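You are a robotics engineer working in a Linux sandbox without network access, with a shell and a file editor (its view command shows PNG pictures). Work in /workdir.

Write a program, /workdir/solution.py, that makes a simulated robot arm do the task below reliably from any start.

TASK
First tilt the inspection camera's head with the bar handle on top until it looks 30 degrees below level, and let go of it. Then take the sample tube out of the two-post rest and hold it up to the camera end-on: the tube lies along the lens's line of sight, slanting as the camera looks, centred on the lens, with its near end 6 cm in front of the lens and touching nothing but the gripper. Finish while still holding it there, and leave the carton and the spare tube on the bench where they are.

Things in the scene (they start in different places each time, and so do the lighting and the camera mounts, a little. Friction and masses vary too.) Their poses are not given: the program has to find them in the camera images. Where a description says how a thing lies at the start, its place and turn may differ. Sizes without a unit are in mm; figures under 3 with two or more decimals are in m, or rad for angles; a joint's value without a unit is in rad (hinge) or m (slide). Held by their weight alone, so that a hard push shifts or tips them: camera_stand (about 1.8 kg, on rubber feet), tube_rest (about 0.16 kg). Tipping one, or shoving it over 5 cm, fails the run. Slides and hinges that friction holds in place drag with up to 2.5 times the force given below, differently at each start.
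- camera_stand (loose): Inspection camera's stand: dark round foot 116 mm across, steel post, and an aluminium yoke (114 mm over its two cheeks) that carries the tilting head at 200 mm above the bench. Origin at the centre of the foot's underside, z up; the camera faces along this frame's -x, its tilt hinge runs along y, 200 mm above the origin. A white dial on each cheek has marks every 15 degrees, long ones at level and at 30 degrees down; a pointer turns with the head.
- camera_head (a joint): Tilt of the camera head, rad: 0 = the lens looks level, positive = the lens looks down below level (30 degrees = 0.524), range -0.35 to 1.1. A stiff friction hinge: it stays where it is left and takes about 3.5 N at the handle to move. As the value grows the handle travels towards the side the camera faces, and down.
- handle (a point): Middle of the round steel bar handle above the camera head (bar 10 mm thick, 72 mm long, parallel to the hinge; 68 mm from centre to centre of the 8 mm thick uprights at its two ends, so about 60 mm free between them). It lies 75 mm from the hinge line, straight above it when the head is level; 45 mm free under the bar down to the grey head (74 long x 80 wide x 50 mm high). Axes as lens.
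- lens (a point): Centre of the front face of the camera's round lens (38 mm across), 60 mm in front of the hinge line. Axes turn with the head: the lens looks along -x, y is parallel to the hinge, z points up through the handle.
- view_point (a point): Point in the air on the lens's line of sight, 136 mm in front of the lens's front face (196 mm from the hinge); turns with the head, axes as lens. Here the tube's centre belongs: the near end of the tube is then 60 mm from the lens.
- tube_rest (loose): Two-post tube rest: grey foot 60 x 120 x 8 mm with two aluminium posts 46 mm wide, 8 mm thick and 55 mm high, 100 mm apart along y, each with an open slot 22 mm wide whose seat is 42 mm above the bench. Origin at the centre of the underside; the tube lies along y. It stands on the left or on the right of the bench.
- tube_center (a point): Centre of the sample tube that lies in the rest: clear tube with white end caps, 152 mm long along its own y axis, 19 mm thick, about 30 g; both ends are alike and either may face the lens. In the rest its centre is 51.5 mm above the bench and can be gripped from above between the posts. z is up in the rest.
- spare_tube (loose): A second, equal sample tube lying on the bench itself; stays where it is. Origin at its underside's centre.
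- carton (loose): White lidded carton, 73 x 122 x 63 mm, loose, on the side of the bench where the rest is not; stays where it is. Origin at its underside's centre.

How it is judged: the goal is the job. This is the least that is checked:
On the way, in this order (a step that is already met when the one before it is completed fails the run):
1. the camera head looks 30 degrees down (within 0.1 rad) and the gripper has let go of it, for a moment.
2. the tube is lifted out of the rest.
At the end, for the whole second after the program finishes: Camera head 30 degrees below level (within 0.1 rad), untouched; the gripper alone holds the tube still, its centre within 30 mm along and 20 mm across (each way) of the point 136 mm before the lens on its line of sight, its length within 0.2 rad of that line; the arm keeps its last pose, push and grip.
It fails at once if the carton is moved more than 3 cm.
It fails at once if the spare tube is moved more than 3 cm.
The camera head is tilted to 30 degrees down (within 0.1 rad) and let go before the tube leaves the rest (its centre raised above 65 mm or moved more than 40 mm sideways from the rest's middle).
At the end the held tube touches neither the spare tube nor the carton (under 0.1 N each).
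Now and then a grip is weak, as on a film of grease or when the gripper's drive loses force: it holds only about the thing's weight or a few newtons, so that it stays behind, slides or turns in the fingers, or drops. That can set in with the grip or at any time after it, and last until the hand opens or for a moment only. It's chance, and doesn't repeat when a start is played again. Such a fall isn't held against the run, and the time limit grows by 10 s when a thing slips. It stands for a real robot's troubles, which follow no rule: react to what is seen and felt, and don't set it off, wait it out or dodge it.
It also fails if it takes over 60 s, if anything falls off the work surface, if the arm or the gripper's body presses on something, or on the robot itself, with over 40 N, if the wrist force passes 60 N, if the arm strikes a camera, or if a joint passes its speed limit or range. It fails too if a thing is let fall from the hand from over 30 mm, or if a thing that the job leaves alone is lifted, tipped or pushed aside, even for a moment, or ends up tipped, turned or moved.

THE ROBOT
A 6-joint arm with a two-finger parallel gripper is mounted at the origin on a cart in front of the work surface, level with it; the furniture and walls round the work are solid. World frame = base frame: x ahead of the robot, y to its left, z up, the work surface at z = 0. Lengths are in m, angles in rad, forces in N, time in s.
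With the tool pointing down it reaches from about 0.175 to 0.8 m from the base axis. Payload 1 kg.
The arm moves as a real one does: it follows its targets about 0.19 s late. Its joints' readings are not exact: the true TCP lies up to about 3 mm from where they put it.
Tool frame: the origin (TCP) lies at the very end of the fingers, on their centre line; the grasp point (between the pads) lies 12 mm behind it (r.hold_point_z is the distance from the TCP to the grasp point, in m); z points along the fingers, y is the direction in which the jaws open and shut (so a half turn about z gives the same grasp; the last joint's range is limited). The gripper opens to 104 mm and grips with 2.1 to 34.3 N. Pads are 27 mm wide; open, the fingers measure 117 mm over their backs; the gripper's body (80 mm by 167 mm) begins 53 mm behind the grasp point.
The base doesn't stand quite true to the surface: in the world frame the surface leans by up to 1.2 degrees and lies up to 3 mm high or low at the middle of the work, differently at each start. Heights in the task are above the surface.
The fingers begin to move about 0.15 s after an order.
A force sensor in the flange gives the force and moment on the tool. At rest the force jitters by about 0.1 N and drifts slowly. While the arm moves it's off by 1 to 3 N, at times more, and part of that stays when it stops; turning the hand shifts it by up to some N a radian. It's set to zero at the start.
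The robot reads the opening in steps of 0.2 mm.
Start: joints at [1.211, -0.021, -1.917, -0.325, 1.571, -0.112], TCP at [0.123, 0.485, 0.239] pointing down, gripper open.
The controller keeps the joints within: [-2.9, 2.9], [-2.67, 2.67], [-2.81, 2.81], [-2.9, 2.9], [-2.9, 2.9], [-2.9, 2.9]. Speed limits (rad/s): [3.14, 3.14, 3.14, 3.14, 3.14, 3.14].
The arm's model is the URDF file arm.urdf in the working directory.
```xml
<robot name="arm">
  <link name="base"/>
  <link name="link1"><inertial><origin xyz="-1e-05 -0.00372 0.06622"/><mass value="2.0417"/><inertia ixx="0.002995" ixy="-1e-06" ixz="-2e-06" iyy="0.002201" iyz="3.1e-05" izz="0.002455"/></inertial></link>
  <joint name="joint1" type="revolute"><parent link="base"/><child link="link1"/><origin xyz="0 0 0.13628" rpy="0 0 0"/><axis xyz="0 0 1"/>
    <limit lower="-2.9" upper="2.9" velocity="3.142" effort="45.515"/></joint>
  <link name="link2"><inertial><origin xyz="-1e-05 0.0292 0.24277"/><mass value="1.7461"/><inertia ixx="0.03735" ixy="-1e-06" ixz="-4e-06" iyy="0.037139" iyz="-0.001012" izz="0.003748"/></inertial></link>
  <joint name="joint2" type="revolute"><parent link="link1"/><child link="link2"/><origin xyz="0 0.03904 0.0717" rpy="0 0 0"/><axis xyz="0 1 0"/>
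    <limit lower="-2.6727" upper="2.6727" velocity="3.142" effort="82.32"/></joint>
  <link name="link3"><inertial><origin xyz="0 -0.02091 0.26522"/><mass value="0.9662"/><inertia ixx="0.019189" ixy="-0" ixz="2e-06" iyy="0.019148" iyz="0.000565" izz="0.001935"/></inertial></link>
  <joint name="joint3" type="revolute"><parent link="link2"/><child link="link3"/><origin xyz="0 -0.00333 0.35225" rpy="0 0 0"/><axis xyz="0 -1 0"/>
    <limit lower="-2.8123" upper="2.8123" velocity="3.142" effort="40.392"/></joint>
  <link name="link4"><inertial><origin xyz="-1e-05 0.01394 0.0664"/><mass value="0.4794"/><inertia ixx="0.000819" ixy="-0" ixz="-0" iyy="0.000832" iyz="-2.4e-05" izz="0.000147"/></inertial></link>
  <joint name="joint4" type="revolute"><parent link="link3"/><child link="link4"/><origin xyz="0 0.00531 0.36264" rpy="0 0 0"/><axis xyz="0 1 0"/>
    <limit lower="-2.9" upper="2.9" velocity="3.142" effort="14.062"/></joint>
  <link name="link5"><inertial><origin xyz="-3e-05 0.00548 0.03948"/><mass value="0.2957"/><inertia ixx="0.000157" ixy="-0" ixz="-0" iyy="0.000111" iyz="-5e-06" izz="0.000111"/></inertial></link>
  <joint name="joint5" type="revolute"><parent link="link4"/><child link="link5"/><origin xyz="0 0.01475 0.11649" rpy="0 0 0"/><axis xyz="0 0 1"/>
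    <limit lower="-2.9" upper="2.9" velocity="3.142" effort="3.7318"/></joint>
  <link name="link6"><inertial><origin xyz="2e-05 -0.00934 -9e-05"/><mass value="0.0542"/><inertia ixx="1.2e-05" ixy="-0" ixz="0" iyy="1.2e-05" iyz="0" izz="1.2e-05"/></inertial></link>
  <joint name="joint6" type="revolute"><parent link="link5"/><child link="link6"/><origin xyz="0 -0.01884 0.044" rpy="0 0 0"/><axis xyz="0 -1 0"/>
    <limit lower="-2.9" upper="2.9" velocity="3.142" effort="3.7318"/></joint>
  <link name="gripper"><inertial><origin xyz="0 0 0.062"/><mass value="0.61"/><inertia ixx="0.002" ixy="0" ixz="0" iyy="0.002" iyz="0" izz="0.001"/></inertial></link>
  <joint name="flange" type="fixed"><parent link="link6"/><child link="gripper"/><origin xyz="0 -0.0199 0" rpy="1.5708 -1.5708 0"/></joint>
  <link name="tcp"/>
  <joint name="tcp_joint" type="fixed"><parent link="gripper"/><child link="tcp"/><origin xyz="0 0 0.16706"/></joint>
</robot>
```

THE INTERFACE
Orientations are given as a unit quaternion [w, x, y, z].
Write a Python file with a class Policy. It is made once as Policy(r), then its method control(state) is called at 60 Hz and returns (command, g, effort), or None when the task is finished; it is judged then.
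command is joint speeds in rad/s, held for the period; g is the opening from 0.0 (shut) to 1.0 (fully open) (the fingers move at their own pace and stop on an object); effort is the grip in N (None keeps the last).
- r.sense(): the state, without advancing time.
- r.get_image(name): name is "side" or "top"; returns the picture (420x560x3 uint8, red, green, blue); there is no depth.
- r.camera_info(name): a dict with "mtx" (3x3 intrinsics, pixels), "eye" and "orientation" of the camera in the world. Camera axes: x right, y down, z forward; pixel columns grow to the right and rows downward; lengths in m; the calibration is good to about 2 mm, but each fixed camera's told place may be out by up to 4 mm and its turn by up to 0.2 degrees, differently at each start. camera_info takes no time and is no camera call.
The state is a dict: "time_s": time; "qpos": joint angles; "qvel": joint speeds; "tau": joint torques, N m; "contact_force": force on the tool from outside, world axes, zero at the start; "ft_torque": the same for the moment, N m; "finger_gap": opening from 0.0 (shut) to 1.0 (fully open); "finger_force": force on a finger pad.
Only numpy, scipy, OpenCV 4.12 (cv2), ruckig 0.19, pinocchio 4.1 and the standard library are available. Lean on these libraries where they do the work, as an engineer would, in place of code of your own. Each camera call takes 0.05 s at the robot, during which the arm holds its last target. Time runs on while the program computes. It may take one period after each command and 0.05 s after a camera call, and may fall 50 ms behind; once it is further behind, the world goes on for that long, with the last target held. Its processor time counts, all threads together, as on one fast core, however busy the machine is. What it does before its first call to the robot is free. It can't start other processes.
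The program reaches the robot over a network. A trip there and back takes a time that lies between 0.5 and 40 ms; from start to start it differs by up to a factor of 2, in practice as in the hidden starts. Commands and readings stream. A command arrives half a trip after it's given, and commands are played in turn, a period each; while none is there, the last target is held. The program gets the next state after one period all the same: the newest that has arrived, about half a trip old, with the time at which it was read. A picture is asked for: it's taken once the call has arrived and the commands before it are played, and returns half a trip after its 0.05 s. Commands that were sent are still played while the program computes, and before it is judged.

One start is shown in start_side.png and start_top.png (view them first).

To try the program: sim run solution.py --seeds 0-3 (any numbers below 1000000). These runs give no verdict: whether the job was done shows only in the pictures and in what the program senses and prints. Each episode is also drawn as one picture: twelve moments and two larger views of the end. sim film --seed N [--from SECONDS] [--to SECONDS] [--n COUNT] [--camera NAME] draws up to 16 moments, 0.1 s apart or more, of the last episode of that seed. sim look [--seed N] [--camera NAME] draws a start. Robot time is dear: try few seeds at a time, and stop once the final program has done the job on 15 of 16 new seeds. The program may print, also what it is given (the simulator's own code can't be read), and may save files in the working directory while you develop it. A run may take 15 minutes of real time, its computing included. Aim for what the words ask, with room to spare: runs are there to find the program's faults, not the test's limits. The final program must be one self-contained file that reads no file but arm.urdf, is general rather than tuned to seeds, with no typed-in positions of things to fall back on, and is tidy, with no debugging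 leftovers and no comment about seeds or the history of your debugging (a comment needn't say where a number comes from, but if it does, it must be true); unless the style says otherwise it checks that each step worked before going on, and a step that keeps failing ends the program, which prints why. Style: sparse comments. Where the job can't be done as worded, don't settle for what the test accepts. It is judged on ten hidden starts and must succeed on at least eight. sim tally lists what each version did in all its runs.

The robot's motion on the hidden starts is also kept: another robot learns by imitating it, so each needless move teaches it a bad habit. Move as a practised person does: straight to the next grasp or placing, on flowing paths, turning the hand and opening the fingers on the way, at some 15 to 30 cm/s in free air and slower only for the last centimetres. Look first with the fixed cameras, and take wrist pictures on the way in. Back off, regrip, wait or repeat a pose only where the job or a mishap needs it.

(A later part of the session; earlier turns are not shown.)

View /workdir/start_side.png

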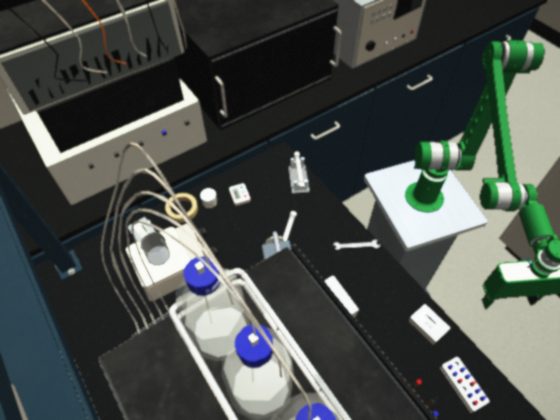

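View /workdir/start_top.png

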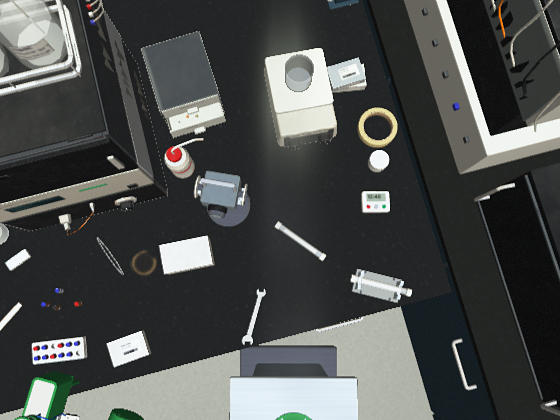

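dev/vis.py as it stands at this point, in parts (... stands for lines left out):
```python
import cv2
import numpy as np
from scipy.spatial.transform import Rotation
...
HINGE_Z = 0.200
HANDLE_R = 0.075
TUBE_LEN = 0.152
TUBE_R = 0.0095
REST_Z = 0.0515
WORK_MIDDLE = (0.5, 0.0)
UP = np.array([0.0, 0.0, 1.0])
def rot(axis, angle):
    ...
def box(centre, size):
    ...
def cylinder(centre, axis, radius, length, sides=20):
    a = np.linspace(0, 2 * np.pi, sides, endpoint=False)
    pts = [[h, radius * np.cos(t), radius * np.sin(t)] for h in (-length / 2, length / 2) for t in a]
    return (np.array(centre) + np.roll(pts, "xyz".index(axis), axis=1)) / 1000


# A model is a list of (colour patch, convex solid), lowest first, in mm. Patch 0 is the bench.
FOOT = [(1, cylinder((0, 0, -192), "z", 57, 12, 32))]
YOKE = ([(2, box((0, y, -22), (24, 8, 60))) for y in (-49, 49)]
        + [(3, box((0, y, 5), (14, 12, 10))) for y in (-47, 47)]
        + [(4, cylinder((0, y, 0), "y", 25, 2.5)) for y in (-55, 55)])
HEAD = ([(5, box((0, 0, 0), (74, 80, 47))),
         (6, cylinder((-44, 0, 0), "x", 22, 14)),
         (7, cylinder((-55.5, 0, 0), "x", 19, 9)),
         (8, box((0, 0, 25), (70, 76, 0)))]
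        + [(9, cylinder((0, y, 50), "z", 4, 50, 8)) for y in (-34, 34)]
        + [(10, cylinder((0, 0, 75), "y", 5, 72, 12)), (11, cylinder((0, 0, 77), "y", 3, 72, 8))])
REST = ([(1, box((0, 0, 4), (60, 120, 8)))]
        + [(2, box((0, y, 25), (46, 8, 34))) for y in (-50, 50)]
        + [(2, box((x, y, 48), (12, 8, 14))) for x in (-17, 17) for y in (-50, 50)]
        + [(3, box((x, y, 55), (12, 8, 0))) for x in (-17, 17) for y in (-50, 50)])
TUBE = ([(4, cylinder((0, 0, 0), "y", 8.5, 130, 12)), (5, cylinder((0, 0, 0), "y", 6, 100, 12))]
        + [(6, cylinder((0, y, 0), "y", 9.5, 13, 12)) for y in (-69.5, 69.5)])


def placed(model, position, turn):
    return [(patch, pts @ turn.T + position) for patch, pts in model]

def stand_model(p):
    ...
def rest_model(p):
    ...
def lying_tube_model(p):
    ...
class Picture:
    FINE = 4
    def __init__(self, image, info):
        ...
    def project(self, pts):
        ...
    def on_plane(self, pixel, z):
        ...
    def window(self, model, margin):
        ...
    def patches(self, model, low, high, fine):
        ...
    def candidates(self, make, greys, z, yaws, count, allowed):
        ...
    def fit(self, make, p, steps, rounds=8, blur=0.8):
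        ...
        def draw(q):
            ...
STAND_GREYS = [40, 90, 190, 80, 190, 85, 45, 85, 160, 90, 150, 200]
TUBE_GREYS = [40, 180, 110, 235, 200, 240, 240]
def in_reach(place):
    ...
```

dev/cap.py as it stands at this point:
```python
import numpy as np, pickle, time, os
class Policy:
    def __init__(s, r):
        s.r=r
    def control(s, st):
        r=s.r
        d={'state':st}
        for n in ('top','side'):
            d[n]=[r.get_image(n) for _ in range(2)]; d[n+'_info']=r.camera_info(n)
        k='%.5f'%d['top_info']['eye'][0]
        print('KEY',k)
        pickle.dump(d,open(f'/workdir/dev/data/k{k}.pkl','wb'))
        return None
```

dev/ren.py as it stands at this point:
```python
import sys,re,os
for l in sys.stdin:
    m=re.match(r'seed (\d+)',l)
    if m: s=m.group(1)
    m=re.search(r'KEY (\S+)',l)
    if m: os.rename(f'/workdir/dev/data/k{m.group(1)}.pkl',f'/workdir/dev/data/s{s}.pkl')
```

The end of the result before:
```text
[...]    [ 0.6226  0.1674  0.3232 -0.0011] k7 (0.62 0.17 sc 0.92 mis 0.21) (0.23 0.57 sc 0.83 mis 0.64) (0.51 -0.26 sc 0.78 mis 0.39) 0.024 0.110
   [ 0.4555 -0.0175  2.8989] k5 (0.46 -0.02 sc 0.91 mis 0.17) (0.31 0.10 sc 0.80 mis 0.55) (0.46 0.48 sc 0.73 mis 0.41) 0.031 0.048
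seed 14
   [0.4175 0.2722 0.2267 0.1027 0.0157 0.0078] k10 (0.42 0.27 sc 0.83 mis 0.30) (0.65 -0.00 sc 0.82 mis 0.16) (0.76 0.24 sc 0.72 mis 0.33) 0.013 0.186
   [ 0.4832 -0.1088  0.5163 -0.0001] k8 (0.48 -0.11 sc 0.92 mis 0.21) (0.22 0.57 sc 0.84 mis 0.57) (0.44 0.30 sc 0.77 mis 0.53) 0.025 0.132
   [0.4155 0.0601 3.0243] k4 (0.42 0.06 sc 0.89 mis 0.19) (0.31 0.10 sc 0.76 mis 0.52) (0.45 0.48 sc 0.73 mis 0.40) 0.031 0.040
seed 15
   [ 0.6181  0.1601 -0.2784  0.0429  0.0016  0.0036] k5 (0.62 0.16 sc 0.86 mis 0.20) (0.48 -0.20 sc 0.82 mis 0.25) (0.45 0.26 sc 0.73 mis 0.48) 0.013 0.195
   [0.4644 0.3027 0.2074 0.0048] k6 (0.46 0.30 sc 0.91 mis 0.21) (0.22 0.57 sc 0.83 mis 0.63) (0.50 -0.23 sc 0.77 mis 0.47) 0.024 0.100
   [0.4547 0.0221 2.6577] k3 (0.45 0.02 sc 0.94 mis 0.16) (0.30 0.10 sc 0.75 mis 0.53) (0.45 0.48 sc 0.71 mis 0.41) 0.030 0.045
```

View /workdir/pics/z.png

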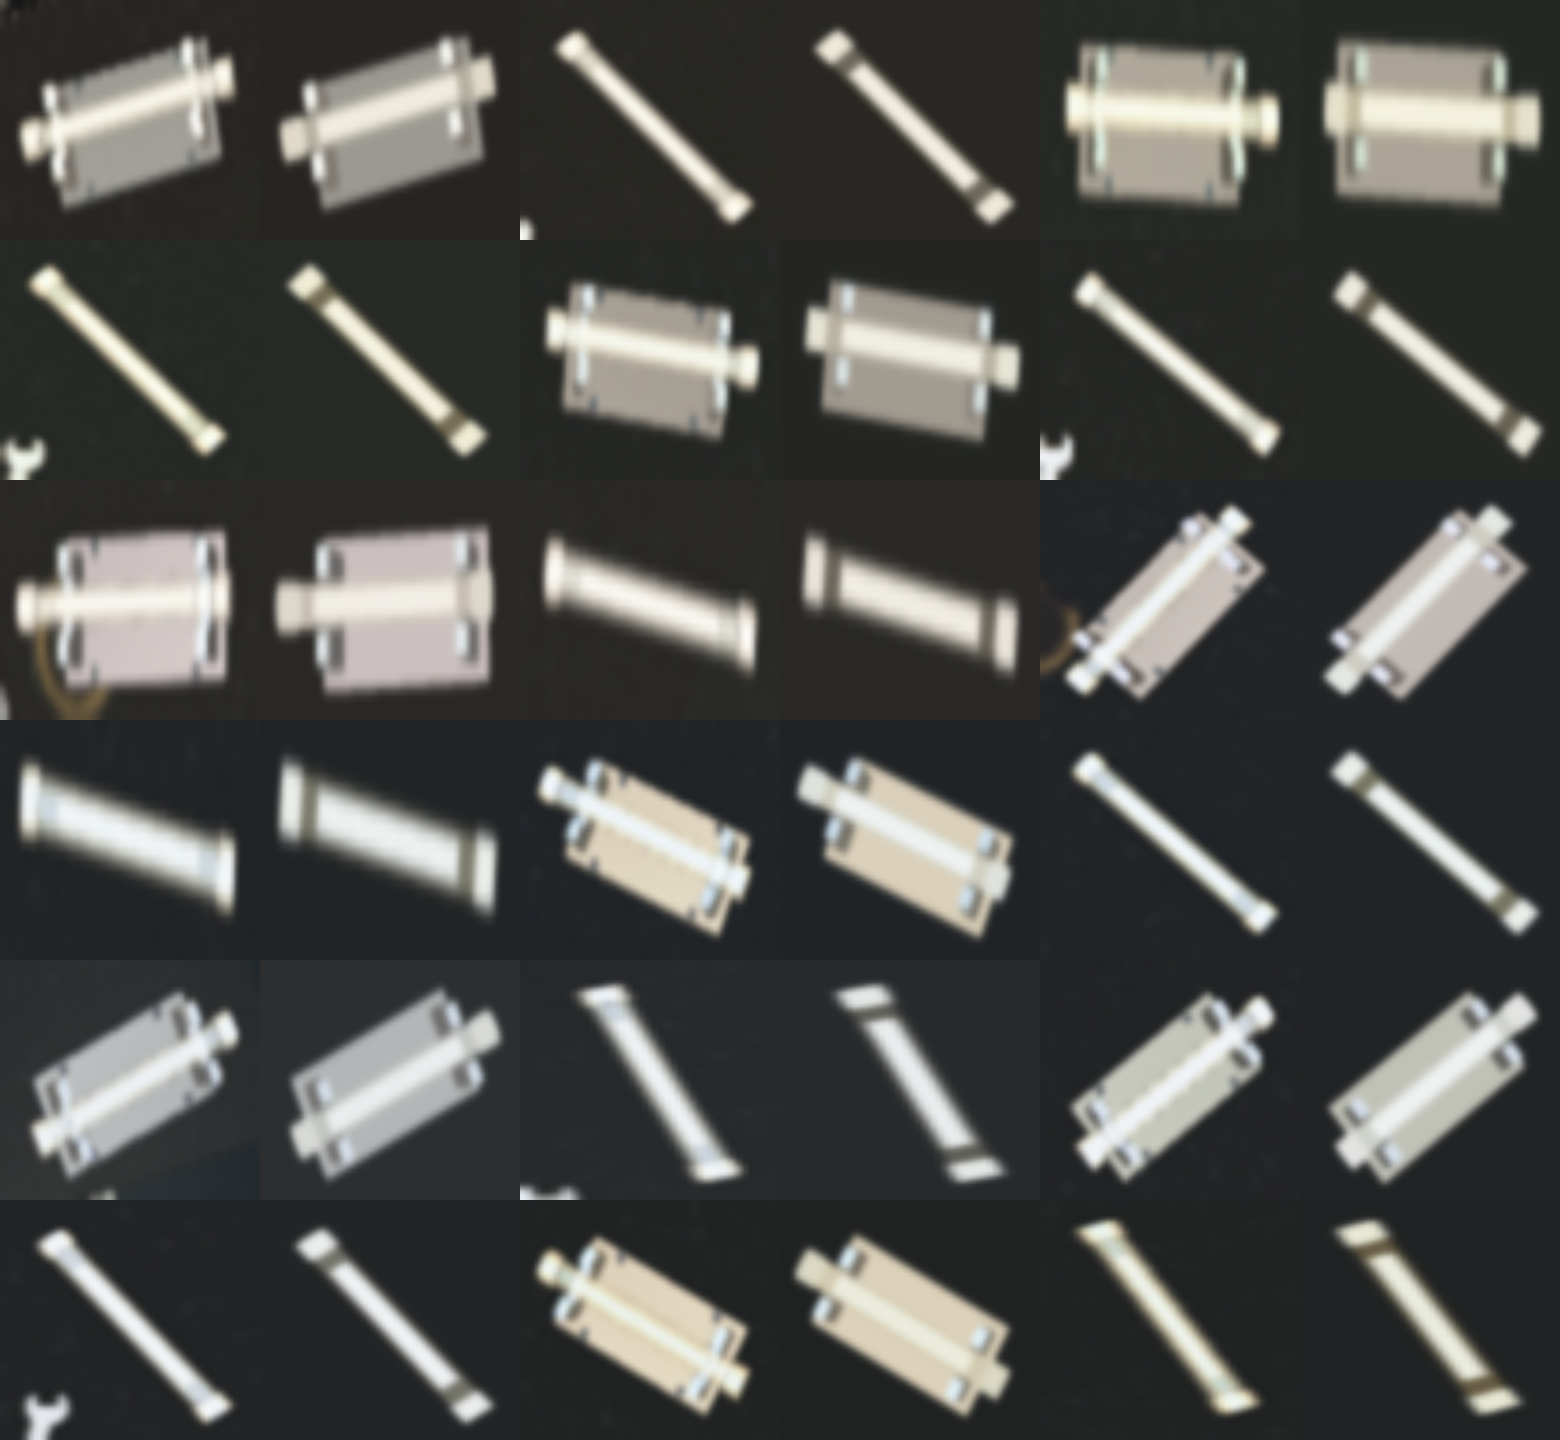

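```bash
cd /workdir; python3 - <<'E'
s=open('dev/vis.py').read()
s=s.replace('"y", 6, 100, 12','"y", 6, 124, 12')
open('dev/vis.py','w').write(s)
E
cat > dev/ctl0.py <<'E'

import pinocchio as pin, pickle
DT=1/60
class Policy:
    def __init__(s,r):
        s.r=r; s.m=pin.buildModelFromUrdf('arm.urdf'); s.d=s.m.createData(); s.f=s.m.getFrameId('tcp')
        s.g=1.0; s.e=30.; s.gen=s.job(); s.log=[]; s.q=None; s.ph=''; s.extra={}
    def fk(s,q):
        pin.framesForwardKinematics(s.m,s.d,q); M=s.d.oMf[s.f]
        return M.translation-M.rotation[:,2]*s.r.hold_point_z, M.rotation.copy()
    def ik(s,p,R,q):
        q=q.copy(); t=p+R[:,2]*s.r.hold_point_z
        for _ in range(30):
            J=pin.computeFrameJacobian(s.m,s.d,q,s.f,pin.LOCAL_WORLD_ALIGNED); M=pin.updateFramePlacement(s.m,s.d,s.f)
            e=np.r_[t-M.translation,pin.log3(R@M.rotation.T)]
            if abs(e).max()<1e-6:break
            q+=np.clip(J.T@np.linalg.solve(J@J.T+1e-5*np.eye(6),e),-.3,.3)
        return q
    def control(s,st):
        s.st=st
        if s.q is None: s.q=st['qpos'].copy()
        q0=s.q.copy()
        try: next(s.gen)
        except StopIteration:
            k='%.5f'%s.r.camera_info('top')['eye'][0]; print('KEY',k)
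            pickle.dump((s.log,s.extra),open(f'/workdir/dev/data/k{k}.pkl','wb')); return None
        s.log.append(dict(st,qc=s.q.copy(),ph=s.ph,g=s.g))
        return (s.q-q0)/DT,s.g,s.e
    def wait(s,t):
        for _ in range(int(t/DT)): yield
    def go(s,pts,R1,T):
        p0,R0=s.fk(s.q); pts=[p0]+pts; w=pin.log3(R0.T@R1); n=int(T/DT)
        from math import comb
        for i in range(1,n+1):
            u=i/n;u=u**3*(10-15*u+6*u*u);k=len(pts)-1
            p=sum(comb(k,j)*u**j*(1-u)**(k-j)*pts[j] for j in range(k+1))
            v=min(1,u/.8);v=v*v*(3-2*v)
            s.q=s.ik(p,R0@pin.exp3(w*v),s.q); yield
    def snap(s,n):
        s.extra[n]={c:(s.r.get_image(c),s.r.camera_info(c)) for c in('top','side')}; s.extra[n]['q']=s.st['qpos']
    def job(s):
        P=Picture(s.r.get_image('top'),s.r.camera_info('top'))
        sp=min((P.fit(stand_model,c[:3]+[0,0,0],[.001,.001,.02,.02,.001,.001]) for c in P.candidates(stand_model,STAND_GREYS,.2,np.arange(-.8,.81,.2),2,in_reach)),key=lambda a:a[1])[0]
        c=P.candidates(rest_model,TUBE_GREYS,REST_Z,np.arange(0,np.pi,np.pi/16),1,in_reach)[0]
        rp=P.fit(rest_model,c[:3]+[0],[.001,.001,.015,.001])[0]
        print(sp.round(4),rp.round(4)); s.extra['sp']=sp; s.extra['rp']=rp
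        yield
        H=np.array([sp[0],sp[1],.2]); S=rot('z',sp[2])
        R0=s.fk(s.q)[1]; print(R0.round(2))
        G=max((np.array([[0,k,0],[k,0,0],[0,0,-1.]]) for k in(1,-1)),key=lambda G:np.trace(R0.T@S@G))
        def hp(t):
            A=S@rot('y',-t); return H+A[:,2]*.075,A@G
        p,R=hp(sp[3]); s.g=.5; s.ph='go'
        yield from s.go([p-R[:,2]*.12-[.1,0,0],p-R[:,2]*.12,p],R,3.5)
        s.ph='settle'; yield from s.wait(.6)
        s.ph='close'; s.g=0; s.e=34; yield from s.wait(1.2)
        s.ph='tilt'; n=150
        for i in range(1,n+1):
            u=i/n;u=u*u*(3-2*u); s.q=s.ik(*hp(sp[3]+u*(.524-sp[3])),s.q); yield
        s.ph='hold'; yield from s.wait(.6)
        s.ph='open'; s.g=.5; yield from s.wait(.8)
        p,R=hp(.524); t=np.array([rp[0],rp[1],REST_Z])
        Rt=max((rot('z',rp[2])@np.array([[0,k,0],[k,0,0],[0,0,-1.]]) for k in(1,-1)),key=lambda G:np.trace(R.T@G))
        s.ph='go2'; yield from s.go([p-R[:,2]*.1,np.array([t[0]-.1,t[1],.35]),t+[0,0,.15],t],Rt,3.5)
        s.ph='settle2'; yield from s.wait(.6); s.snap('rest')
        s.ph='close2'; s.g=0; s.e=20; yield from s.wait(1.2)
        A=S@rot('y',-.524); v=H-A[:,0]*.196
        Rv=max((A@np.diag([k,-k,-1.]) for k in(1,-1)),key=lambda G:np.trace(Rt.T@G))
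        s.ph='go3'; yield from s.go([t+[0,0,.15],v+[-.03,0,.08],v],Rv,3)
        s.ph='end'; yield from s.wait(1); s.snap('end'); print(s.q.round(2))
E
cat dev/vis.py dev/ctl0.py > dev/p0.py
cat > dev/run.sh <<'E'
#!/bin/bash
# run.sh program seeds
cd /workdir; sim run $1 --seeds $2 $3 | tee dev/last.txt | grep -v KEY
python3 - <<'P'
import re,os
for l in open('dev/last.txt'):
    m=re.match(r'seed (\d+)',l)
    if m: s=m.group(1)
    m=re.search(r'KEY (\S+)',l)
    if m: os.rename(f'/workdir/dev/data/k{m.group(1)}.pkl',f'/workdir/dev/data/r{s}.pkl')
P
E
chmod +x dev/run.sh; time dev/run.sh dev/p0.py 1-3; python3 -c "import matplotlib"
```

```text
seed 1: ran (20.36 s, 0.15 s of it while the program computed)
  peaks (forces smoothed over 0.04 s; joint_speed as a share of its limit): {'wrist_N': 3.55, 'joint_speed': 0.6}
  printed:
    [ 6.349e-01  8.710e-02  2.656e-01 -6.770e-02 -3.000e-04  5.000e-04] [ 0.4742 -0.2183 -0.0526 -0.0013]
    [[ 0.24  0.97 -0.  ]
     [ 0.97 -0.24 -0.01]
     [-0.01 -0.   -1.  ]]
    [-0.1   0.35 -2.48 -1.75  1.75 -0.32]
seed 2: ran (20.42 s, 0.15 s of it while the program computed)
  peaks (forces smoothed over 0.04 s; joint_speed as a share of its limit): {'wrist_N': 6.66, 'joint_speed': 0.41}
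  printed:
    [ 0.6193  0.0396 -0.2469  0.0579  0.0033  0.0044] [ 4.986e-01 -1.527e-01  2.989e+00 -1.200e-03]
    [[ 0.25  0.97 -0.  ]
     [ 0.97 -0.25 -0.01]
     [-0.01 -0.   -1.  ]]
    [ 0.13  0.34 -2.49 -1.75  1.38 -2.81]
seed 3: ran (20.43 s, 0.16 s of it while the program computed)
  peaks (forces smoothed over 0.04 s; joint_speed as a share of its limit): {'wrist_N': 5.26, 'joint_speed': 0.47}
  printed:
    [ 0.6542 -0.0491  0.0503 -0.1063  0.0076  0.    ] [0.4451 0.3359 0.0211 0.006 ]
    [[ 0.25  0.97 -0.  ]
     [ 0.97 -0.25 -0.01]
     [-0.01  0.   -1.  ]]
    [-0.3   0.37 -2.43 -1.73  1.74 -0.31]
seed 1 drawn, picture: /workdir/pics/film_23_1.png
seed 2 drawn, picture: /workdir/pics/film_23_2.png
seed 3 drawn, picture: /workdir/pics/film_23_3.png
3 run

real	0m24.886s
user	0m0.062s
sys	0m0.016s
Traceback (most recent call last):
  File "<string>", line 1, in <module>
    import matplotlib
ModuleNotFoundError: No module named 'matplotlib'
```

View /workdir/pics/film_23_2.png

```bash
cd /workdir; cat > dev/lg.py <<'E'
import sys,pickle,numpy as np,pinocchio as pin
sys.path.insert(0,'dev');from vis import rot
np.set_printoptions(precision=2,suppress=True,linewidth=200,floatmode='fixed')
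m=pin.buildModelFromUrdf('arm.urdf');d=m.createData();f=m.getFrameId('tcp')
def fk(q):
    pin.framesForwardKinematics(m,d,q);M=d.oMf[f];return M.translation-M.rotation[:,2]*.0115,M.rotation.copy()
if __name__=='__main__':
  log,ex=pickle.load(open(f'dev/data/r{sys.argv[1]}.pkl','rb'));S=rot('z',ex['sp'][2]);step=int(sys.argv[3])
  for i,l in enumerate(log):
    if i%step==0 and (sys.argv[2]=='all' or l['ph'] in sys.argv[2].split(',')):
        p,R=fk(l['qpos']);pc,Rc=fk(l['qc']);h=S.T@(p-[*ex['sp'][:2],.2])
        print('%.2f %-7s th %.3f r %.1f'%(l['time_s'],l['ph'],np.arctan2(-h[0],h[2]),1e3*np.hypot(h[0],h[2])),'err',S.T@(p-pc)*1e3,'F',S.T@l['contact_force'],'M',S.T@l['ft_torque'],'g %.2f gap %.1f ff %.1f'%(l['g'],l['finger_gap']*104,l['finger_force']))
E
python3 dev/lg.py 2 all 10; python3 dev/lg.py 3 settle,close,tilt,hold,open 10
```

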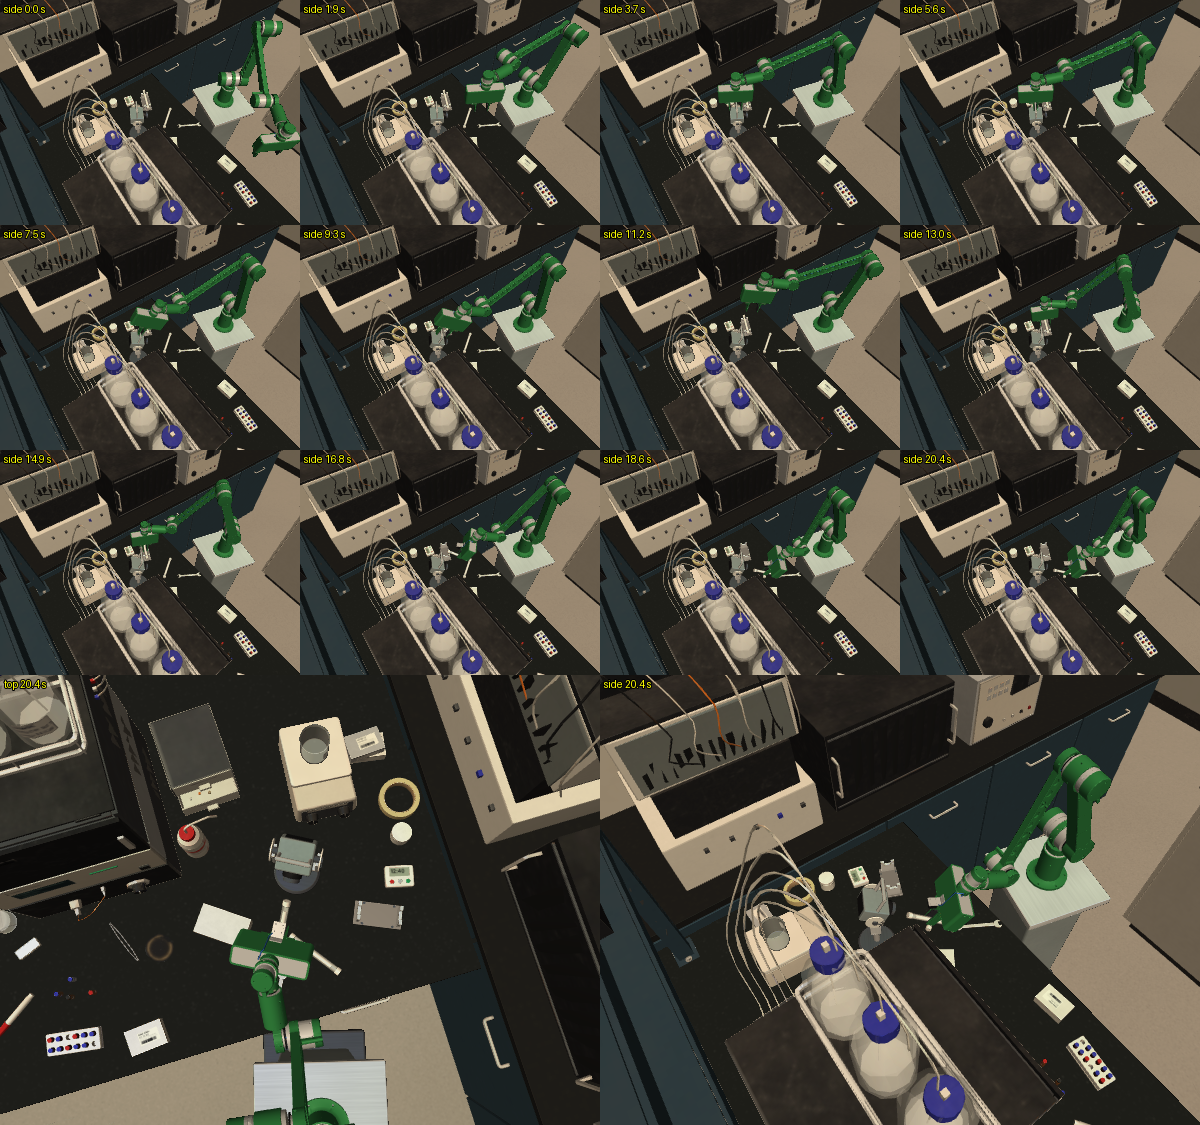

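```text
0.00         th 1.491 r 592.7 err [0.00 0.00 0.00] F [0.00 0.00 0.00] M [-0.00  0.00  0.00] g 1.00 gap 104.0 ff 0.0
0.39 go      th 1.491 r 592.7 err [-1.45  0.99 -0.42] F [0.11 0.10 0.13] M [ 0.00  0.01 -0.00] g 0.50 gap 104.0 ff 0.0
0.56 go      th 1.489 r 592.5 err [-10.44   7.28  -2.10] F [ 0.19  0.16 -0.11] M [-0.00  0.01 -0.00] g 0.50 gap 79.6 ff 0.0
0.72 go      th 1.481 r 586.3 err [-26.18  19.36  -5.05] F [-0.70 -0.11 -0.01] M [0.02 0.02 0.00] g 0.50 gap 53.1 ff 0.0
0.89 go      th 1.469 r 568.4 err [-45.36  32.94 -10.95] F [ 0.48 -0.31  0.74] M [0.01 0.01 0.01] g 0.50 gap 52.0 ff 0.0
1.06 go      th 1.445 r 537.5 err [-65.23  46.44 -16.59] F [-1.14 -0.48  0.25] M [ 0.02  0.03 -0.01] g 0.50 gap 52.0 ff 0.0
1.23 go      th 1.405 r 493.0 err [-81.61  57.03 -20.79] F [-1.44 -1.39  0.10] M [0.02 0.00 0.01] g 0.50 gap 52.0 ff 0.0
1.39 go      th 1.347 r 438.3 err [-92.18  62.17 -23.68] F [ 0.18 -1.01 -2.10] M [-0.01  0.01  0.01] g 0.50 gap 52.0 ff 0.0
1.56 go      th 1.264 r 378.7 err [-95.80  61.56 -23.70] F [-0.91  1.82 -1.14] M [0.00 0.01 0.00] g 0.50 gap 52.0 ff 0.0
1.73 go      th 1.144 r 321.4 err [-92.45  55.53 -18.38] F [ 0.37 -1.14 -1.24] M [-0.02  0.00  0.00] g 0.50 gap 52.0 ff 0.0
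1.89 go      th 0.989 r 270.1 err [-82.20  44.30 -11.20] F [-0.50 -0.19  1.83] M [-0.00  0.00  0.01] g 0.50 gap 52.0 ff 0.0
2.06 go      th 0.809 r 229.9 err [-68.68  31.47  -2.75] F [ 0.92 -1.31 -1.14] M [-0.02 -0.00  0.00] g 0.50 gap 52.0 ff 0.0
2.23 go      th 0.621 r 200.6 err [-53.54  19.73   6.05] F [-0.64  1.07 -0.52] M [-0.02 -0.01 -0.01] g 0.50 gap 52.0 ff 0.0
2.39 go      th 0.449 r 179.1 err [-38.74  10.00  13.87] F [-1.24  0.02  0.25] M [-0.02  0.01  0.01] g 0.50 gap 52.0 ff 0.0
2.56 go      th 0.310 r 161.6 err [-25.94   3.28  19.72] F [-0.12 -0.27  1.14] M [-0.02  0.01 -0.00] g 0.50 gap 52.0 ff 0.0
2.73 go      th 0.205 r 145.4 err [-15.68  -0.16  23.07] F [ 0.44  0.88 -0.29] M [-0.02  0.01  0.01] g 0.50 gap 52.0 ff 0.0
2.89 go      th 0.131 r 129.5 err [-8.13 -0.42 23.72] F [-1.42  0.07 -0.37] M [-0.01  0.03 -0.00] g 0.50 gap 52.0 ff 0.0
3.06 go      th 0.082 r 115.4 err [-3.28  1.25 22.81] F [-0.57 -0.92  0.99] M [-0.01  0.03  0.00] g 0.50 gap 52.0 ff 0.0
3.23 go      th 0.059 r 101.1 err [-1.01  1.88 17.86] F [ 0.20 -0.65  0.46] M [0.01 0.02 0.00] g 0.50 gap 52.0 ff 0.0
3.39 go      th 0.043 r 90.2 err [ 0.61  1.01 12.61] F [ 0.19 -0.30  0.96] M [-0.01  0.02  0.00] g 0.50 gap 52.0 ff 0.0
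3.56 go      th 0.035 r 83.1 err [1.43 0.50 7.85] F [ 0.21 -0.13  0.36] M [-0.01  0.02  0.00] g 0.50 gap 52.0 ff 0.0
3.73 go      th 0.032 r 79.5 err [1.80 0.33 4.56] F [-0.40 -0.37  1.11] M [-0.00  0.03  0.01] g 0.50 gap 52.0 ff 0.0
3.89 settle  th 0.031 r 78.2 err [1.92 0.29 3.32] F [-0.09  0.12  0.87] M [0.00 0.01 0.01] g 0.50 gap 52.0 ff 0.0
4.06 settle  th 0.031 r 77.9 err [1.94 0.28 3.01] F [ 0.11 -0.10  0.92] M [0.00 0.01 0.00] g 0.50 gap 52.0 ff 0.0
4.22 settle  th 0.031 r 77.8 err [1.93 0.28 2.94] F [0.20 0.04 0.82] M [0.00 0.01 0.01] g 0.50 gap 52.0 ff 0.0
4.39 close   th 0.031 r 77.8 err [1.92 0.29 2.88] F [-0.07 -0.28  0.98] M [0.01 0.03 0.01] g 0.00 gap 52.0 ff 0.0
4.56 close   th 0.031 r 77.8 err [1.91 0.29 2.87] F [-0.08 -0.20  1.05] M [-0.01  0.03  0.02] g 0.00 gap 49.9 ff 0.0
4.72 close   th 0.029 r 78.1 err [2.07 0.49 3.20] F [0.41 0.58 1.92] M [ 0.13 -0.18 -0.01] g 0.00 gap 9.7 ff 2.2
4.89 close   th 0.031 r 78.0 err [1.96 0.45 3.12] F [-3.44 -0.77  3.53] M [-0.06  0.64 -0.01] g 0.00 gap 9.3 ff 34.0
5.06 close   th 0.030 r 78.0 err [1.96 0.45 3.13] F [-3.36 -0.14  3.49] M [-0.04  0.62 -0.01] g 0.00 gap 9.3 ff 34.0
5.22 close   th 0.030 r 78.0 err [1.97 0.44 3.14] F [-3.53 -0.28  3.37] M [-0.05  0.59 -0.01] g 0.00 gap 9.3 ff 34.0
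5.39 close   th 0.030 r 78.0 err [1.97 0.44 3.14] F [-3.14 -0.51  3.44] M [-0.03  0.60  0.01] g 0.00 gap 9.3 ff 34.0
5.56 tilt    th 0.030 r 78.0 err [1.99 0.44 3.13] F [-3.30 -0.23  3.77] M [-0.05  0.59  0.01] g 0.00 gap 9.3 ff 34.0
5.72 tilt    th 0.030 r 78.0 err [2.60 0.45 3.17] F [-3.21 -0.22  3.67] M [-0.05  0.60 -0.01] g 0.00 gap 9.3 ff 34.0
5.89 tilt    th 0.028 r 78.0 err [4.19 0.31 3.28] F [-3.55 -0.50  5.39] M [-0.02  0.66  0.01] g 0.00 gap 9.3 ff 34.0
6.06 tilt    th 0.046 r 77.8 err [4.81 0.26 3.24] F [-4.02 -0.58  5.71] M [-0.01  0.74  0.03] g 0.00 gap 9.3 ff 34.0
6.22 tilt    th 0.073 r 77.7 err [5.29 0.34 3.25] F [-4.03 -0.17  5.33] M [-0.02  0.88  0.01] g 0.00 gap 9.3 ff 34.0
6.39 tilt    th 0.105 r 77.5 err [5.82 0.21 3.37] F [-3.93 -0.55  4.55] M [-0.05  0.95  0.01] g 0.00 gap 9.3 ff 34.0
6.56 tilt    th 0.131 r 77.6 err [7.01 0.08 3.92] F [1.22 0.21 3.86] M [0.10 0.27 0.03] g 0.00 gap 9.3 ff 34.0
6.72 tilt    th 0.168 r 77.7 err [7.48 0.06 4.44] F [1.56 1.36 3.60] M [0.14 0.09 0.04] g 0.00 gap 9.3 ff 34.0
6.89 tilt    th 0.211 r 77.8 err [7.57 0.04 5.01] F [1.45 0.56 5.40] M [0.12 0.13 0.05] g 0.00 gap 9.3 ff 34.0
7.06 tilt    th 0.254 r 78.0 err [7.43 0.04 5.54] F [0.48 0.49 5.16] M [0.09 0.20 0.02] g 0.00 gap 9.3 ff 34.0
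7.22 tilt    th 0.297 r 78.2 err [7.12 0.03 6.02] F [-0.53  0.22  5.66] M [0.08 0.25 0.03] g 0.00 gap 9.3 ff 34.0
7.39 tilt    th 0.338 r 78.4 err [6.62 0.04 6.37] F [-1.40  0.14  6.05] M [0.05 0.30 0.02] g 0.00 gap 9.3 ff 34.0
7.56 tilt    th 0.374 r 78.4 err [6.06 0.01 6.54] F [0.21 0.13 6.23] M [0.09 0.08 0.04] g 0.00 gap 9.3 ff 34.0
7.72 tilt    th 0.406 r 78.6 err [5.29 0.02 6.55] F [-0.43 -0.18  5.76] M [0.07 0.14 0.06] g 0.00 gap 9.3 ff 34.0
7.89 tilt    th 0.433 r 78.7 err [4.24 0.00 6.35] F [-0.54 -0.46  5.90] M [0.08 0.12 0.05] g 0.00 gap 9.3 ff 34.0
8.06 hold    th 0.456 r 78.8 err [2.82 0.00 5.80] F [-0.35  0.19  6.73] M [0.07 0.03 0.06] g 0.00 gap 9.3 ff 34.0
8.22 hold    th 0.466 r 78.8 err [2.10 0.01 5.48] F [-0.52 -0.05  6.39] M [0.07 0.02 0.04] g 0.00 gap 9.3 ff 34.0
8.39 hold    th 0.468 r 78.8 err [1.94 0.00 5.42] F [-0.21  0.23  6.23] M [0.07 0.01 0.03] g 0.00 gap 9.3 ff 34.0
8.56 hold    th 0.469 r 78.8 err [ 1.91 -0.00  5.40] F [-0.26  0.10  6.33] M [0.06 0.01 0.03] g 0.00 gap 9.3 ff 34.0
8.72 open    th 0.469 r 78.8 err [1.90 0.00 5.41] F [-0.22  0.24  6.22] M [0.08 0.03 0.03] g 0.50 gap 9.3 ff 34.0
8.89 open    th 0.495 r 76.8 err [ 1.02 -0.30  2.61] F [-0.80 -0.00  0.98] M [ 0.01  0.26 -0.00] g 0.50 gap 17.1 ff 0.0
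9.06 open    th 0.514 r 75.3 err [ 0.50 -0.45  0.61] F [-0.49 -0.17  1.49] M [-0.01  0.23  0.01] g 0.50 gap 49.5 ff 0.0
9.22 open    th 0.515 r 75.3 err [ 0.45 -0.26  0.55] F [-0.06 -0.12  0.77] M [ 0.01  0.22 -0.00] g 0.50 gap 52.0 ff 0.0
9.39 open    th 0.516 r 75.3 err [ 0.42 -0.14  0.55] F [-0.18 -0.08  1.41] M [-0.01  0.22 -0.00] g 0.50 gap 52.0 ff 0.0
9.56 go2     th 0.516 r 75.3 err [ 0.50 -0.07  0.36] F [-0.49 -0.36  1.33] M [-0.02  0.22  0.01] g 0.50 gap 52.0 ff 0.0
9.72 go2     th 0.516 r 75.3 err [ 1.50  0.02 -1.35] F [-0.51 -0.43  0.95] M [-0.02  0.23  0.01] g 0.50 gap 52.0 ff 0.0
9.89 go2     th 0.518 r 76.0 err [ 3.81  0.53 -5.34] F [-0.56 -0.14  0.66] M [0.00 0.23 0.01] g 0.50 gap 52.0 ff 0.0
10.06 go2     th 0.506 r 81.3 err [ 7.27  2.47 -8.10] F [-0.35 -0.18  1.42] M [-0.01  0.22  0.00] g 0.50 gap 52.0 ff 0.0
10.22 go2     th 0.496 r 90.8 err [11.57  7.57 -9.87] F [-0.39 -0.36  0.61] M [0.00 0.22 0.01] g 0.50 gap 52.0 ff 0.0
10.39 go2     th 0.512 r 102.5 err [ 15.24  15.43 -11.83] F [-0.92  0.33  0.83] M [0.00 0.23 0.01] g 0.50 gap 52.0 ff 0.0
10.56 go2     th 0.537 r 116.8 err [ 18.27  25.60 -10.69] F [-0.12  0.44  0.38] M [ 0.00  0.20 -0.01] g 0.50 gap 52.0 ff 0.0
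10.72 go2     th 0.571 r 131.8 err [19.43 36.26 -5.51] F [-0.61  1.53  0.71] M [0.00 0.18 0.01] g 0.50 gap 52.0 ff 0.0
10.89 go2     th 0.615 r 144.4 err [17.83 44.23  3.59] F [-0.90  0.31  2.63] M [ 0.01  0.19 -0.00] g 0.50 gap 52.0 ff 0.0
11.06 go2     th 0.683 r 150.6 err [12.52 46.99 13.81] F [-0.72  0.15  1.76] M [-0.01  0.17 -0.00] g 0.50 gap 52.0 ff 0.0
11.22 go2     th 0.757 r 149.7 err [ 5.74 43.90 26.84] F [0.22 0.00 1.63] M [-0.00  0.13  0.01] g 0.50 gap 52.0 ff 0.0
11.39 go2     th 0.850 r 141.0 err [-1.53 35.92 40.57] F [-0.64 -1.18  0.61] M [-0.02  0.08  0.00] g 0.50 gap 52.0 ff 0.0
11.56 go2     th 0.996 r 123.9 err [-7.05 25.18 50.22] F [0.52 0.26 0.96] M [-0.02  0.06  0.00] g 0.50 gap 52.0 ff 0.0
11.72 go2     th 1.226 r 103.9 err [-9.56 13.06 55.64] F [-0.31  0.94  1.53] M [-0.03  0.01  0.00] g 0.50 gap 52.0 ff 0.0
11.89 go2     th 1.570 r 88.6 err [-8.18  5.19 56.80] F [ 0.19 -0.79  0.75] M [-0.00  0.01  0.02] g 0.50 gap 52.0 ff 0.0
12.06 go2     th 1.999 r 88.5 err [-5.59  0.30 51.84] F [-0.13  0.31 -0.03] M [-0.02  0.01 -0.00] g 0.50 gap 52.0 ff 0.0
12.22 go2     th 2.330 r 102.2 err [-2.34 -1.20 43.57] F [ 2.03 -0.72  0.38] M [-0.00  0.00  0.01] g 0.50 gap 52.0 ff 0.0
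12.39 go2     th 2.522 r 120.8 err [ 0.33 -1.34 33.51] F [-0.02  0.14  0.62] M [-0.03  0.00 -0.01] g 0.50 gap 52.0 ff 0.0
12.56 go2     th 2.623 r 137.4 err [ 2.03 -1.22 23.24] F [ 0.14 -0.37  0.41] M [-0.03 -0.01  0.00] g 0.50 gap 52.0 ff 0.0
12.72 go2     th 2.676 r 149.8 err [ 2.73 -1.05 13.62] F [ 1.29 -0.16  0.95] M [-0.01  0.02 -0.00] g 0.50 gap 52.0 ff 0.0
12.89 go2     th 2.699 r 157.2 err [ 2.77 -0.83  6.45] F [-0.51  0.84  0.51] M [ 0.00 -0.01  0.01] g 0.50 gap 52.0 ff 0.0
13.06 settle2 th 2.708 r 160.0 err [ 2.80 -0.69  3.37] F [0.36 0.09 0.38] M [-0.00  0.00  0.01] g 0.50 gap 52.0 ff 0.0
13.22 settle2 th 2.710 r 160.7 err [ 2.81 -0.62  2.60] F [0.04 0.08 0.47] M [ 0.01  0.00 -0.00] g 0.50 gap 52.0 ff 0.0
13.39 settle2 th 2.710 r 160.9 err [ 2.77 -0.60  2.40] F [0.16 0.21 0.67] M [-0.02 -0.00 -0.00] g 0.50 gap 52.0 ff 0.0
13.74 close2  th 2.710 r 161.0 err [ 2.72 -0.59  2.28] F [ 0.01 -0.00  0.40] M [ 0.00 -0.00  0.01] g 0.00 gap 52.0 ff 0.0
13.91 close2  th 2.710 r 161.0 err [ 2.71 -0.59  2.28] F [-0.05 -0.02  0.41] M [-0.01 -0.00 -0.01] g 0.00 gap 52.0 ff 0.0
14.07 close2  th 2.709 r 161.4 err [ 2.37 -1.10  2.01] F [ 1.45 -0.38 -0.51] M [-0.04 -0.11  0.00] g 0.00 gap 18.7 ff 8.9
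14.24 close2  th 2.709 r 161.2 err [ 2.51 -0.73  2.09] F [0.21 0.29 0.32] M [-0.02  0.01  0.01] g 0.00 gap 18.7 ff 20.0
14.41 close2  th 2.709 r 161.3 err [ 2.50 -0.73  2.07] F [0.58 0.11 0.42] M [-0.02 -0.01  0.00] g 0.00 gap 18.7 ff 20.0
14.57 close2  th 2.709 r 161.2 err [ 2.52 -0.72  2.09] F [0.45 0.05 0.37] M [-0.04 -0.00  0.00] g 0.00 gap 18.7 ff 20.0
14.74 close2  th 2.709 r 161.2 err [ 2.51 -0.73  2.09] F [0.26 0.37 0.54] M [-0.04  0.00  0.01] g 0.00 gap 18.7 ff 20.0
14.91 close2  th 2.709 r 161.2 err [ 2.51 -0.74  2.08] F [0.28 0.18 0.42] M [-0.02 -0.00 -0.00] g 0.00 gap 18.7 ff 20.0
15.07 go3     th 2.709 r 161.3 err [ 2.51 -0.73  1.37] F [0.26 0.23 0.24] M [-0.03 -0.00  0.01] g 0.00 gap 18.7 ff 20.0
15.24 go3     th 2.709 r 161.3 err [ 2.53 -0.81 -3.06] F [0.39 0.24 0.72] M [-0.05 -0.04  0.02] g 0.00 gap 18.7 ff 20.0
15.41 go3     th 2.699 r 159.8 err [  2.12  -1.08 -11.20] F [ 0.54  0.13 -0.10] M [ 0.01  0.00 -0.00] g 0.00 gap 18.7 ff 20.0
15.57 go3     th 2.673 r 152.5 err [  3.30  -3.30 -18.97] F [-0.47  0.27 -0.54] M [-0.01  0.00  0.01] g 0.00 gap 18.7 ff 20.0
15.74 go3     th 2.623 r 139.1 err [  7.50  -8.46 -24.07] F [ 0.28  0.61 -0.25] M [-0.00  0.03  0.01] g 0.00 gap 18.7 ff 20.0
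15.91 go3     th 2.529 r 123.5 err [ 13.41 -16.99 -25.55] F [ 0.67  1.43 -0.64] M [-0.01  0.01  0.01] g 0.00 gap 18.7 ff 20.0
16.07 go3     th 2.372 r 111.8 err [ 19.04 -29.36 -23.63] F [ 0.07  0.33 -0.73] M [-0.03  0.04  0.00] g 0.00 gap 18.7 ff 20.0
16.24 go3     th 2.171 r 106.8 err [ 24.84 -38.37 -17.12] F [1.15 0.20 0.15] M [0.01 0.07 0.02] g 0.00 gap 18.7 ff 20.0
16.41 go3     th 1.985 r 111.7 err [ 28.48 -44.77  -7.89] F [1.10 0.72 0.25] M [0.03 0.11 0.02] g 0.00 gap 18.7 ff 20.0
16.57 go3     th 1.865 r 124.6 err [ 28.46 -44.88   2.01] F [ 0.05  0.27 -0.39] M [0.02 0.17 0.01] g 0.00 gap 18.7 ff 20.0
16.74 go3     th 1.815 r 140.5 err [ 24.89 -41.21  11.55] F [-2.51  1.23  1.40] M [0.01 0.21 0.03] g 0.00 gap 18.7 ff 20.0
16.91 go3     th 1.818 r 156.0 err [ 18.55 -33.24  18.44] F [-1.16  1.16  2.89] M [-0.01  0.27  0.04] g 0.00 gap 18.7 ff 20.0
17.07 go3     th 1.856 r 169.0 err [ 11.38 -23.20  21.74] F [-1.49  3.67  0.38] M [-0.02  0.30  0.04] g 0.00 gap 18.7 ff 20.0
17.24 go3     th 1.909 r 178.5 err [  5.36 -13.61  21.57] F [-2.32  3.33  0.41] M [-0.02  0.28  0.04] g 0.00 gap 18.7 ff 20.0
17.41 go3     th 1.969 r 185.7 err [ 0.98 -6.63 17.84] F [-2.73  3.47 -0.03] M [-0.03  0.29  0.03] g 0.00 gap 18.7 ff 20.0
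17.57 go3     th 2.019 r 189.3 err [ 0.06 -2.32 13.32] F [-1.96  3.17 -0.01] M [-0.02  0.30  0.03] g 0.00 gap 18.7 ff 20.0
17.74 go3     th 2.058 r 191.5 err [ 0.62 -0.38  8.09] F [-2.24  1.94 -0.18] M [-0.02  0.28  0.03] g 0.00 gap 18.7 ff 20.0
17.91 go3     th 2.079 r 192.5 err [1.51 0.32 4.40] F [-2.75  2.48  0.56] M [-0.02  0.28  0.04] g 0.00 gap 18.7 ff 20.0
18.07 end     th 2.086 r 192.9 err [1.92 0.54 2.98] F [-2.24  2.85  0.29] M [-0.04  0.28  0.05] g 0.00 gap 18.7 ff 20.0
18.24 end     th 2.088 r 192.9 err [2.00 0.60 2.66] F [-2.21  3.21  0.48] M [-0.03  0.29  0.02] g 0.00 gap 18.7 ff 20.0
18.41 end     th 2.088 r 193.0 err [2.01 0.61 2.58] F [-2.12  3.15  0.73] M [-0.03  0.27  0.03] g 0.00 gap 18.7 ff 20.0
18.57 end     th 2.089 r 193.0 err [1.99 0.60 2.54] F [-2.53  2.86  0.43] M [-0.03  0.27  0.03] g 0.00 gap 18.7 ff 20.0
18.74 end     th 2.089 r 193.0 err [1.99 0.61 2.53] F [-2.42  3.10  0.57] M [-0.01  0.28  0.03] g 0.00 gap 18.7 ff 20.0
18.91 end     th 2.089 r 193.0 err [2.00 0.61 2.54] F [-2.44  2.59  0.25] M [-0.03  0.29  0.03] g 0.00 gap 18.7 ff 20.0
3.90 settle  th -0.120 r 76.3 err [1.18 0.10 1.22] F [-0.54  0.45  0.23] M [-0.01 -0.03 -0.00] g 0.50 gap 52.0 ff 0.0
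4.07 settle  th -0.120 r 76.0 err [1.14 0.05 0.92] F [-0.40  0.36 -0.03] M [ 0.01 -0.04  0.01] g 0.50 gap 52.0 ff 0.0
4.23 settle  th -0.120 r 76.0 err [1.13 0.05 0.85] F [-0.73  0.48  0.27] M [ 0.01 -0.04  0.01] g 0.50 gap 52.0 ff 0.0
4.40 close   th -0.120 r 75.9 err [1.12 0.06 0.81] F [-0.48  0.54  0.30] M [ 0.02 -0.04  0.02] g 0.00 gap 52.0 ff 0.0
4.57 close   th -0.120 r 75.9 err [1.11 0.05 0.77] F [-0.72  0.77  0.27] M [-0.01 -0.03 -0.00] g 0.00 gap 49.9 ff 0.0
4.73 close   th -0.115 r 75.8 err [ 0.70 -0.11  0.72] F [-6.73  1.75  3.40] M [ 0.18  0.92 -0.02] g 0.00 gap 9.7 ff 3.6
4.90 close   th -0.118 r 75.9 err [ 0.98 -0.16  0.76] F [-3.41  0.94  2.60] M [0.09 0.49 0.00] g 0.00 gap 9.3 ff 34.0
5.07 close   th -0.117 r 75.8 err [ 0.92 -0.15  0.74] F [-3.78  0.78  2.78] M [ 0.09  0.62 -0.02] g 0.00 gap 9.3 ff 34.0
5.23 close   th -0.117 r 75.8 err [ 0.92 -0.15  0.75] F [-3.86  0.97  2.53] M [0.11 0.61 0.00] g 0.00 gap 9.3 ff 34.0
5.40 close   th -0.118 r 75.8 err [ 0.94 -0.11  0.75] F [-3.94  0.74  2.74] M [0.06 0.63 0.00] g 0.00 gap 9.3 ff 34.0
5.57 tilt    th -0.118 r 75.9 err [ 0.97 -0.07  0.75] F [-4.01  0.74  2.56] M [ 0.03  0.64 -0.00] g 0.00 gap 9.3 ff 34.0
5.73 tilt    th -0.118 r 75.8 err [ 1.85 -0.09  0.65] F [-4.34  0.62  3.47] M [0.05 0.68 0.01] g 0.00 gap 9.3 ff 34.0
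5.90 tilt    th -0.116 r 75.8 err [ 3.53 -0.08  0.48] F [-4.48  1.06  3.57] M [ 0.06  0.70 -0.00] g 0.00 gap 9.3 ff 34.0
6.07 tilt    th -0.102 r 75.7 err [5.27 0.04 0.31] F [ 0.58 -0.02  1.76] M [-0.06 -0.06  0.02] g 0.00 gap 9.3 ff 34.0
6.23 tilt    th -0.073 r 75.8 err [6.57 0.18 0.58] F [ 1.23 -0.17  2.14] M [-0.07 -0.10  0.01] g 0.00 gap 9.3 ff 34.0
6.40 tilt    th -0.031 r 75.8 err [7.46 0.18 0.97] F [2.64 0.55 1.38] M [-0.07 -0.09  0.01] g 0.00 gap 9.3 ff 34.0
6.57 tilt    th 0.019 r 75.8 err [8.09 0.18 1.44] F [2.09 0.50 2.44] M [-0.08 -0.10  0.00] g 0.00 gap 9.3 ff 34.0
6.73 tilt    th 0.075 r 75.9 err [8.44 0.18 2.02] F [2.63 0.38 2.13] M [-0.07 -0.11 -0.01] g 0.00 gap 9.3 ff 34.0
6.90 tilt    th 0.136 r 75.9 err [8.50 0.19 2.58] F [ 2.27 -0.10  1.44] M [-0.07 -0.10 -0.01] g 0.00 gap 9.3 ff 34.0
7.07 tilt    th 0.198 r 75.9 err [8.26 0.20 3.06] F [ 2.15 -0.55  2.75] M [-0.06 -0.10 -0.01] g 0.00 gap 9.3 ff 34.0
7.23 tilt    th 0.260 r 75.9 err [7.75 0.18 3.46] F [ 2.63 -0.52  2.13] M [-0.08 -0.09 -0.02] g 0.00 gap 9.3 ff 34.0
7.40 tilt    th 0.319 r 75.9 err [6.99 0.17 3.67] F [ 1.71 -0.05  1.82] M [-0.06 -0.08 -0.02] g 0.00 gap 9.3 ff 34.0
7.57 tilt    th 0.374 r 75.9 err [6.02 0.18 3.68] F [ 2.20 -0.24  1.94] M [-0.08 -0.08 -0.03] g 0.00 gap 9.3 ff 34.0
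7.73 tilt    th 0.421 r 75.9 err [4.86 0.19 3.46] F [ 2.10 -0.57  2.82] M [-0.06 -0.07 -0.03] g 0.00 gap 9.3 ff 34.0
7.90 tilt    th 0.459 r 76.0 err [3.54 0.22 3.00] F [ 1.26 -0.28  3.20] M [-0.07 -0.07 -0.03] g 0.00 gap 9.3 ff 34.0
8.07 hold    th 0.486 r 76.0 err [2.00 0.23 2.28] F [ 2.16 -0.15  2.82] M [-0.08 -0.10 -0.04] g 0.00 gap 9.3 ff 34.0
8.23 hold    th 0.501 r 76.1 err [1.02 0.24 1.80] F [ 1.91 -0.01  2.67] M [-0.06 -0.13 -0.05] g 0.00 gap 9.3 ff 34.0
8.40 hold    th 0.505 r 76.1 err [0.73 0.24 1.67] F [ 1.99 -0.27  2.96] M [-0.04 -0.15 -0.06] g 0.00 gap 9.3 ff 34.0
8.57 hold    th 0.506 r 76.1 err [0.66 0.25 1.62] F [ 1.93 -0.18  2.76] M [-0.03 -0.17 -0.06] g 0.00 gap 9.3 ff 34.0
8.73 open    th 0.506 r 76.1 err [0.63 0.24 1.59] F [ 1.87 -0.23  2.99] M [-0.02 -0.19 -0.06] g 0.50 gap 9.3 ff 34.0
8.90 open    th 0.525 r 75.1 err [-0.10  0.24  0.01] F [-0.53  0.07 -0.32] M [0.02 0.28 0.03] g 0.50 gap 17.1 ff 0.0
9.07 open    th 0.539 r 74.4 err [-0.64  0.36 -1.05] F [-0.24  0.60  0.24] M [-0.01  0.24  0.01] g 0.50 gap 49.5 ff 0.0
9.23 open    th 0.538 r 74.4 err [-0.63  0.44 -1.03] F [-0.42  0.21  0.11] M [0.01 0.25 0.01] g 0.50 gap 52.0 ff 0.0
9.40 open    th 0.538 r 74.4 err [-0.62  0.45 -1.02] F [-0.66  0.14  0.54] M [0.00 0.25 0.00] g 0.50 gap 52.0 ff 0.0
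```

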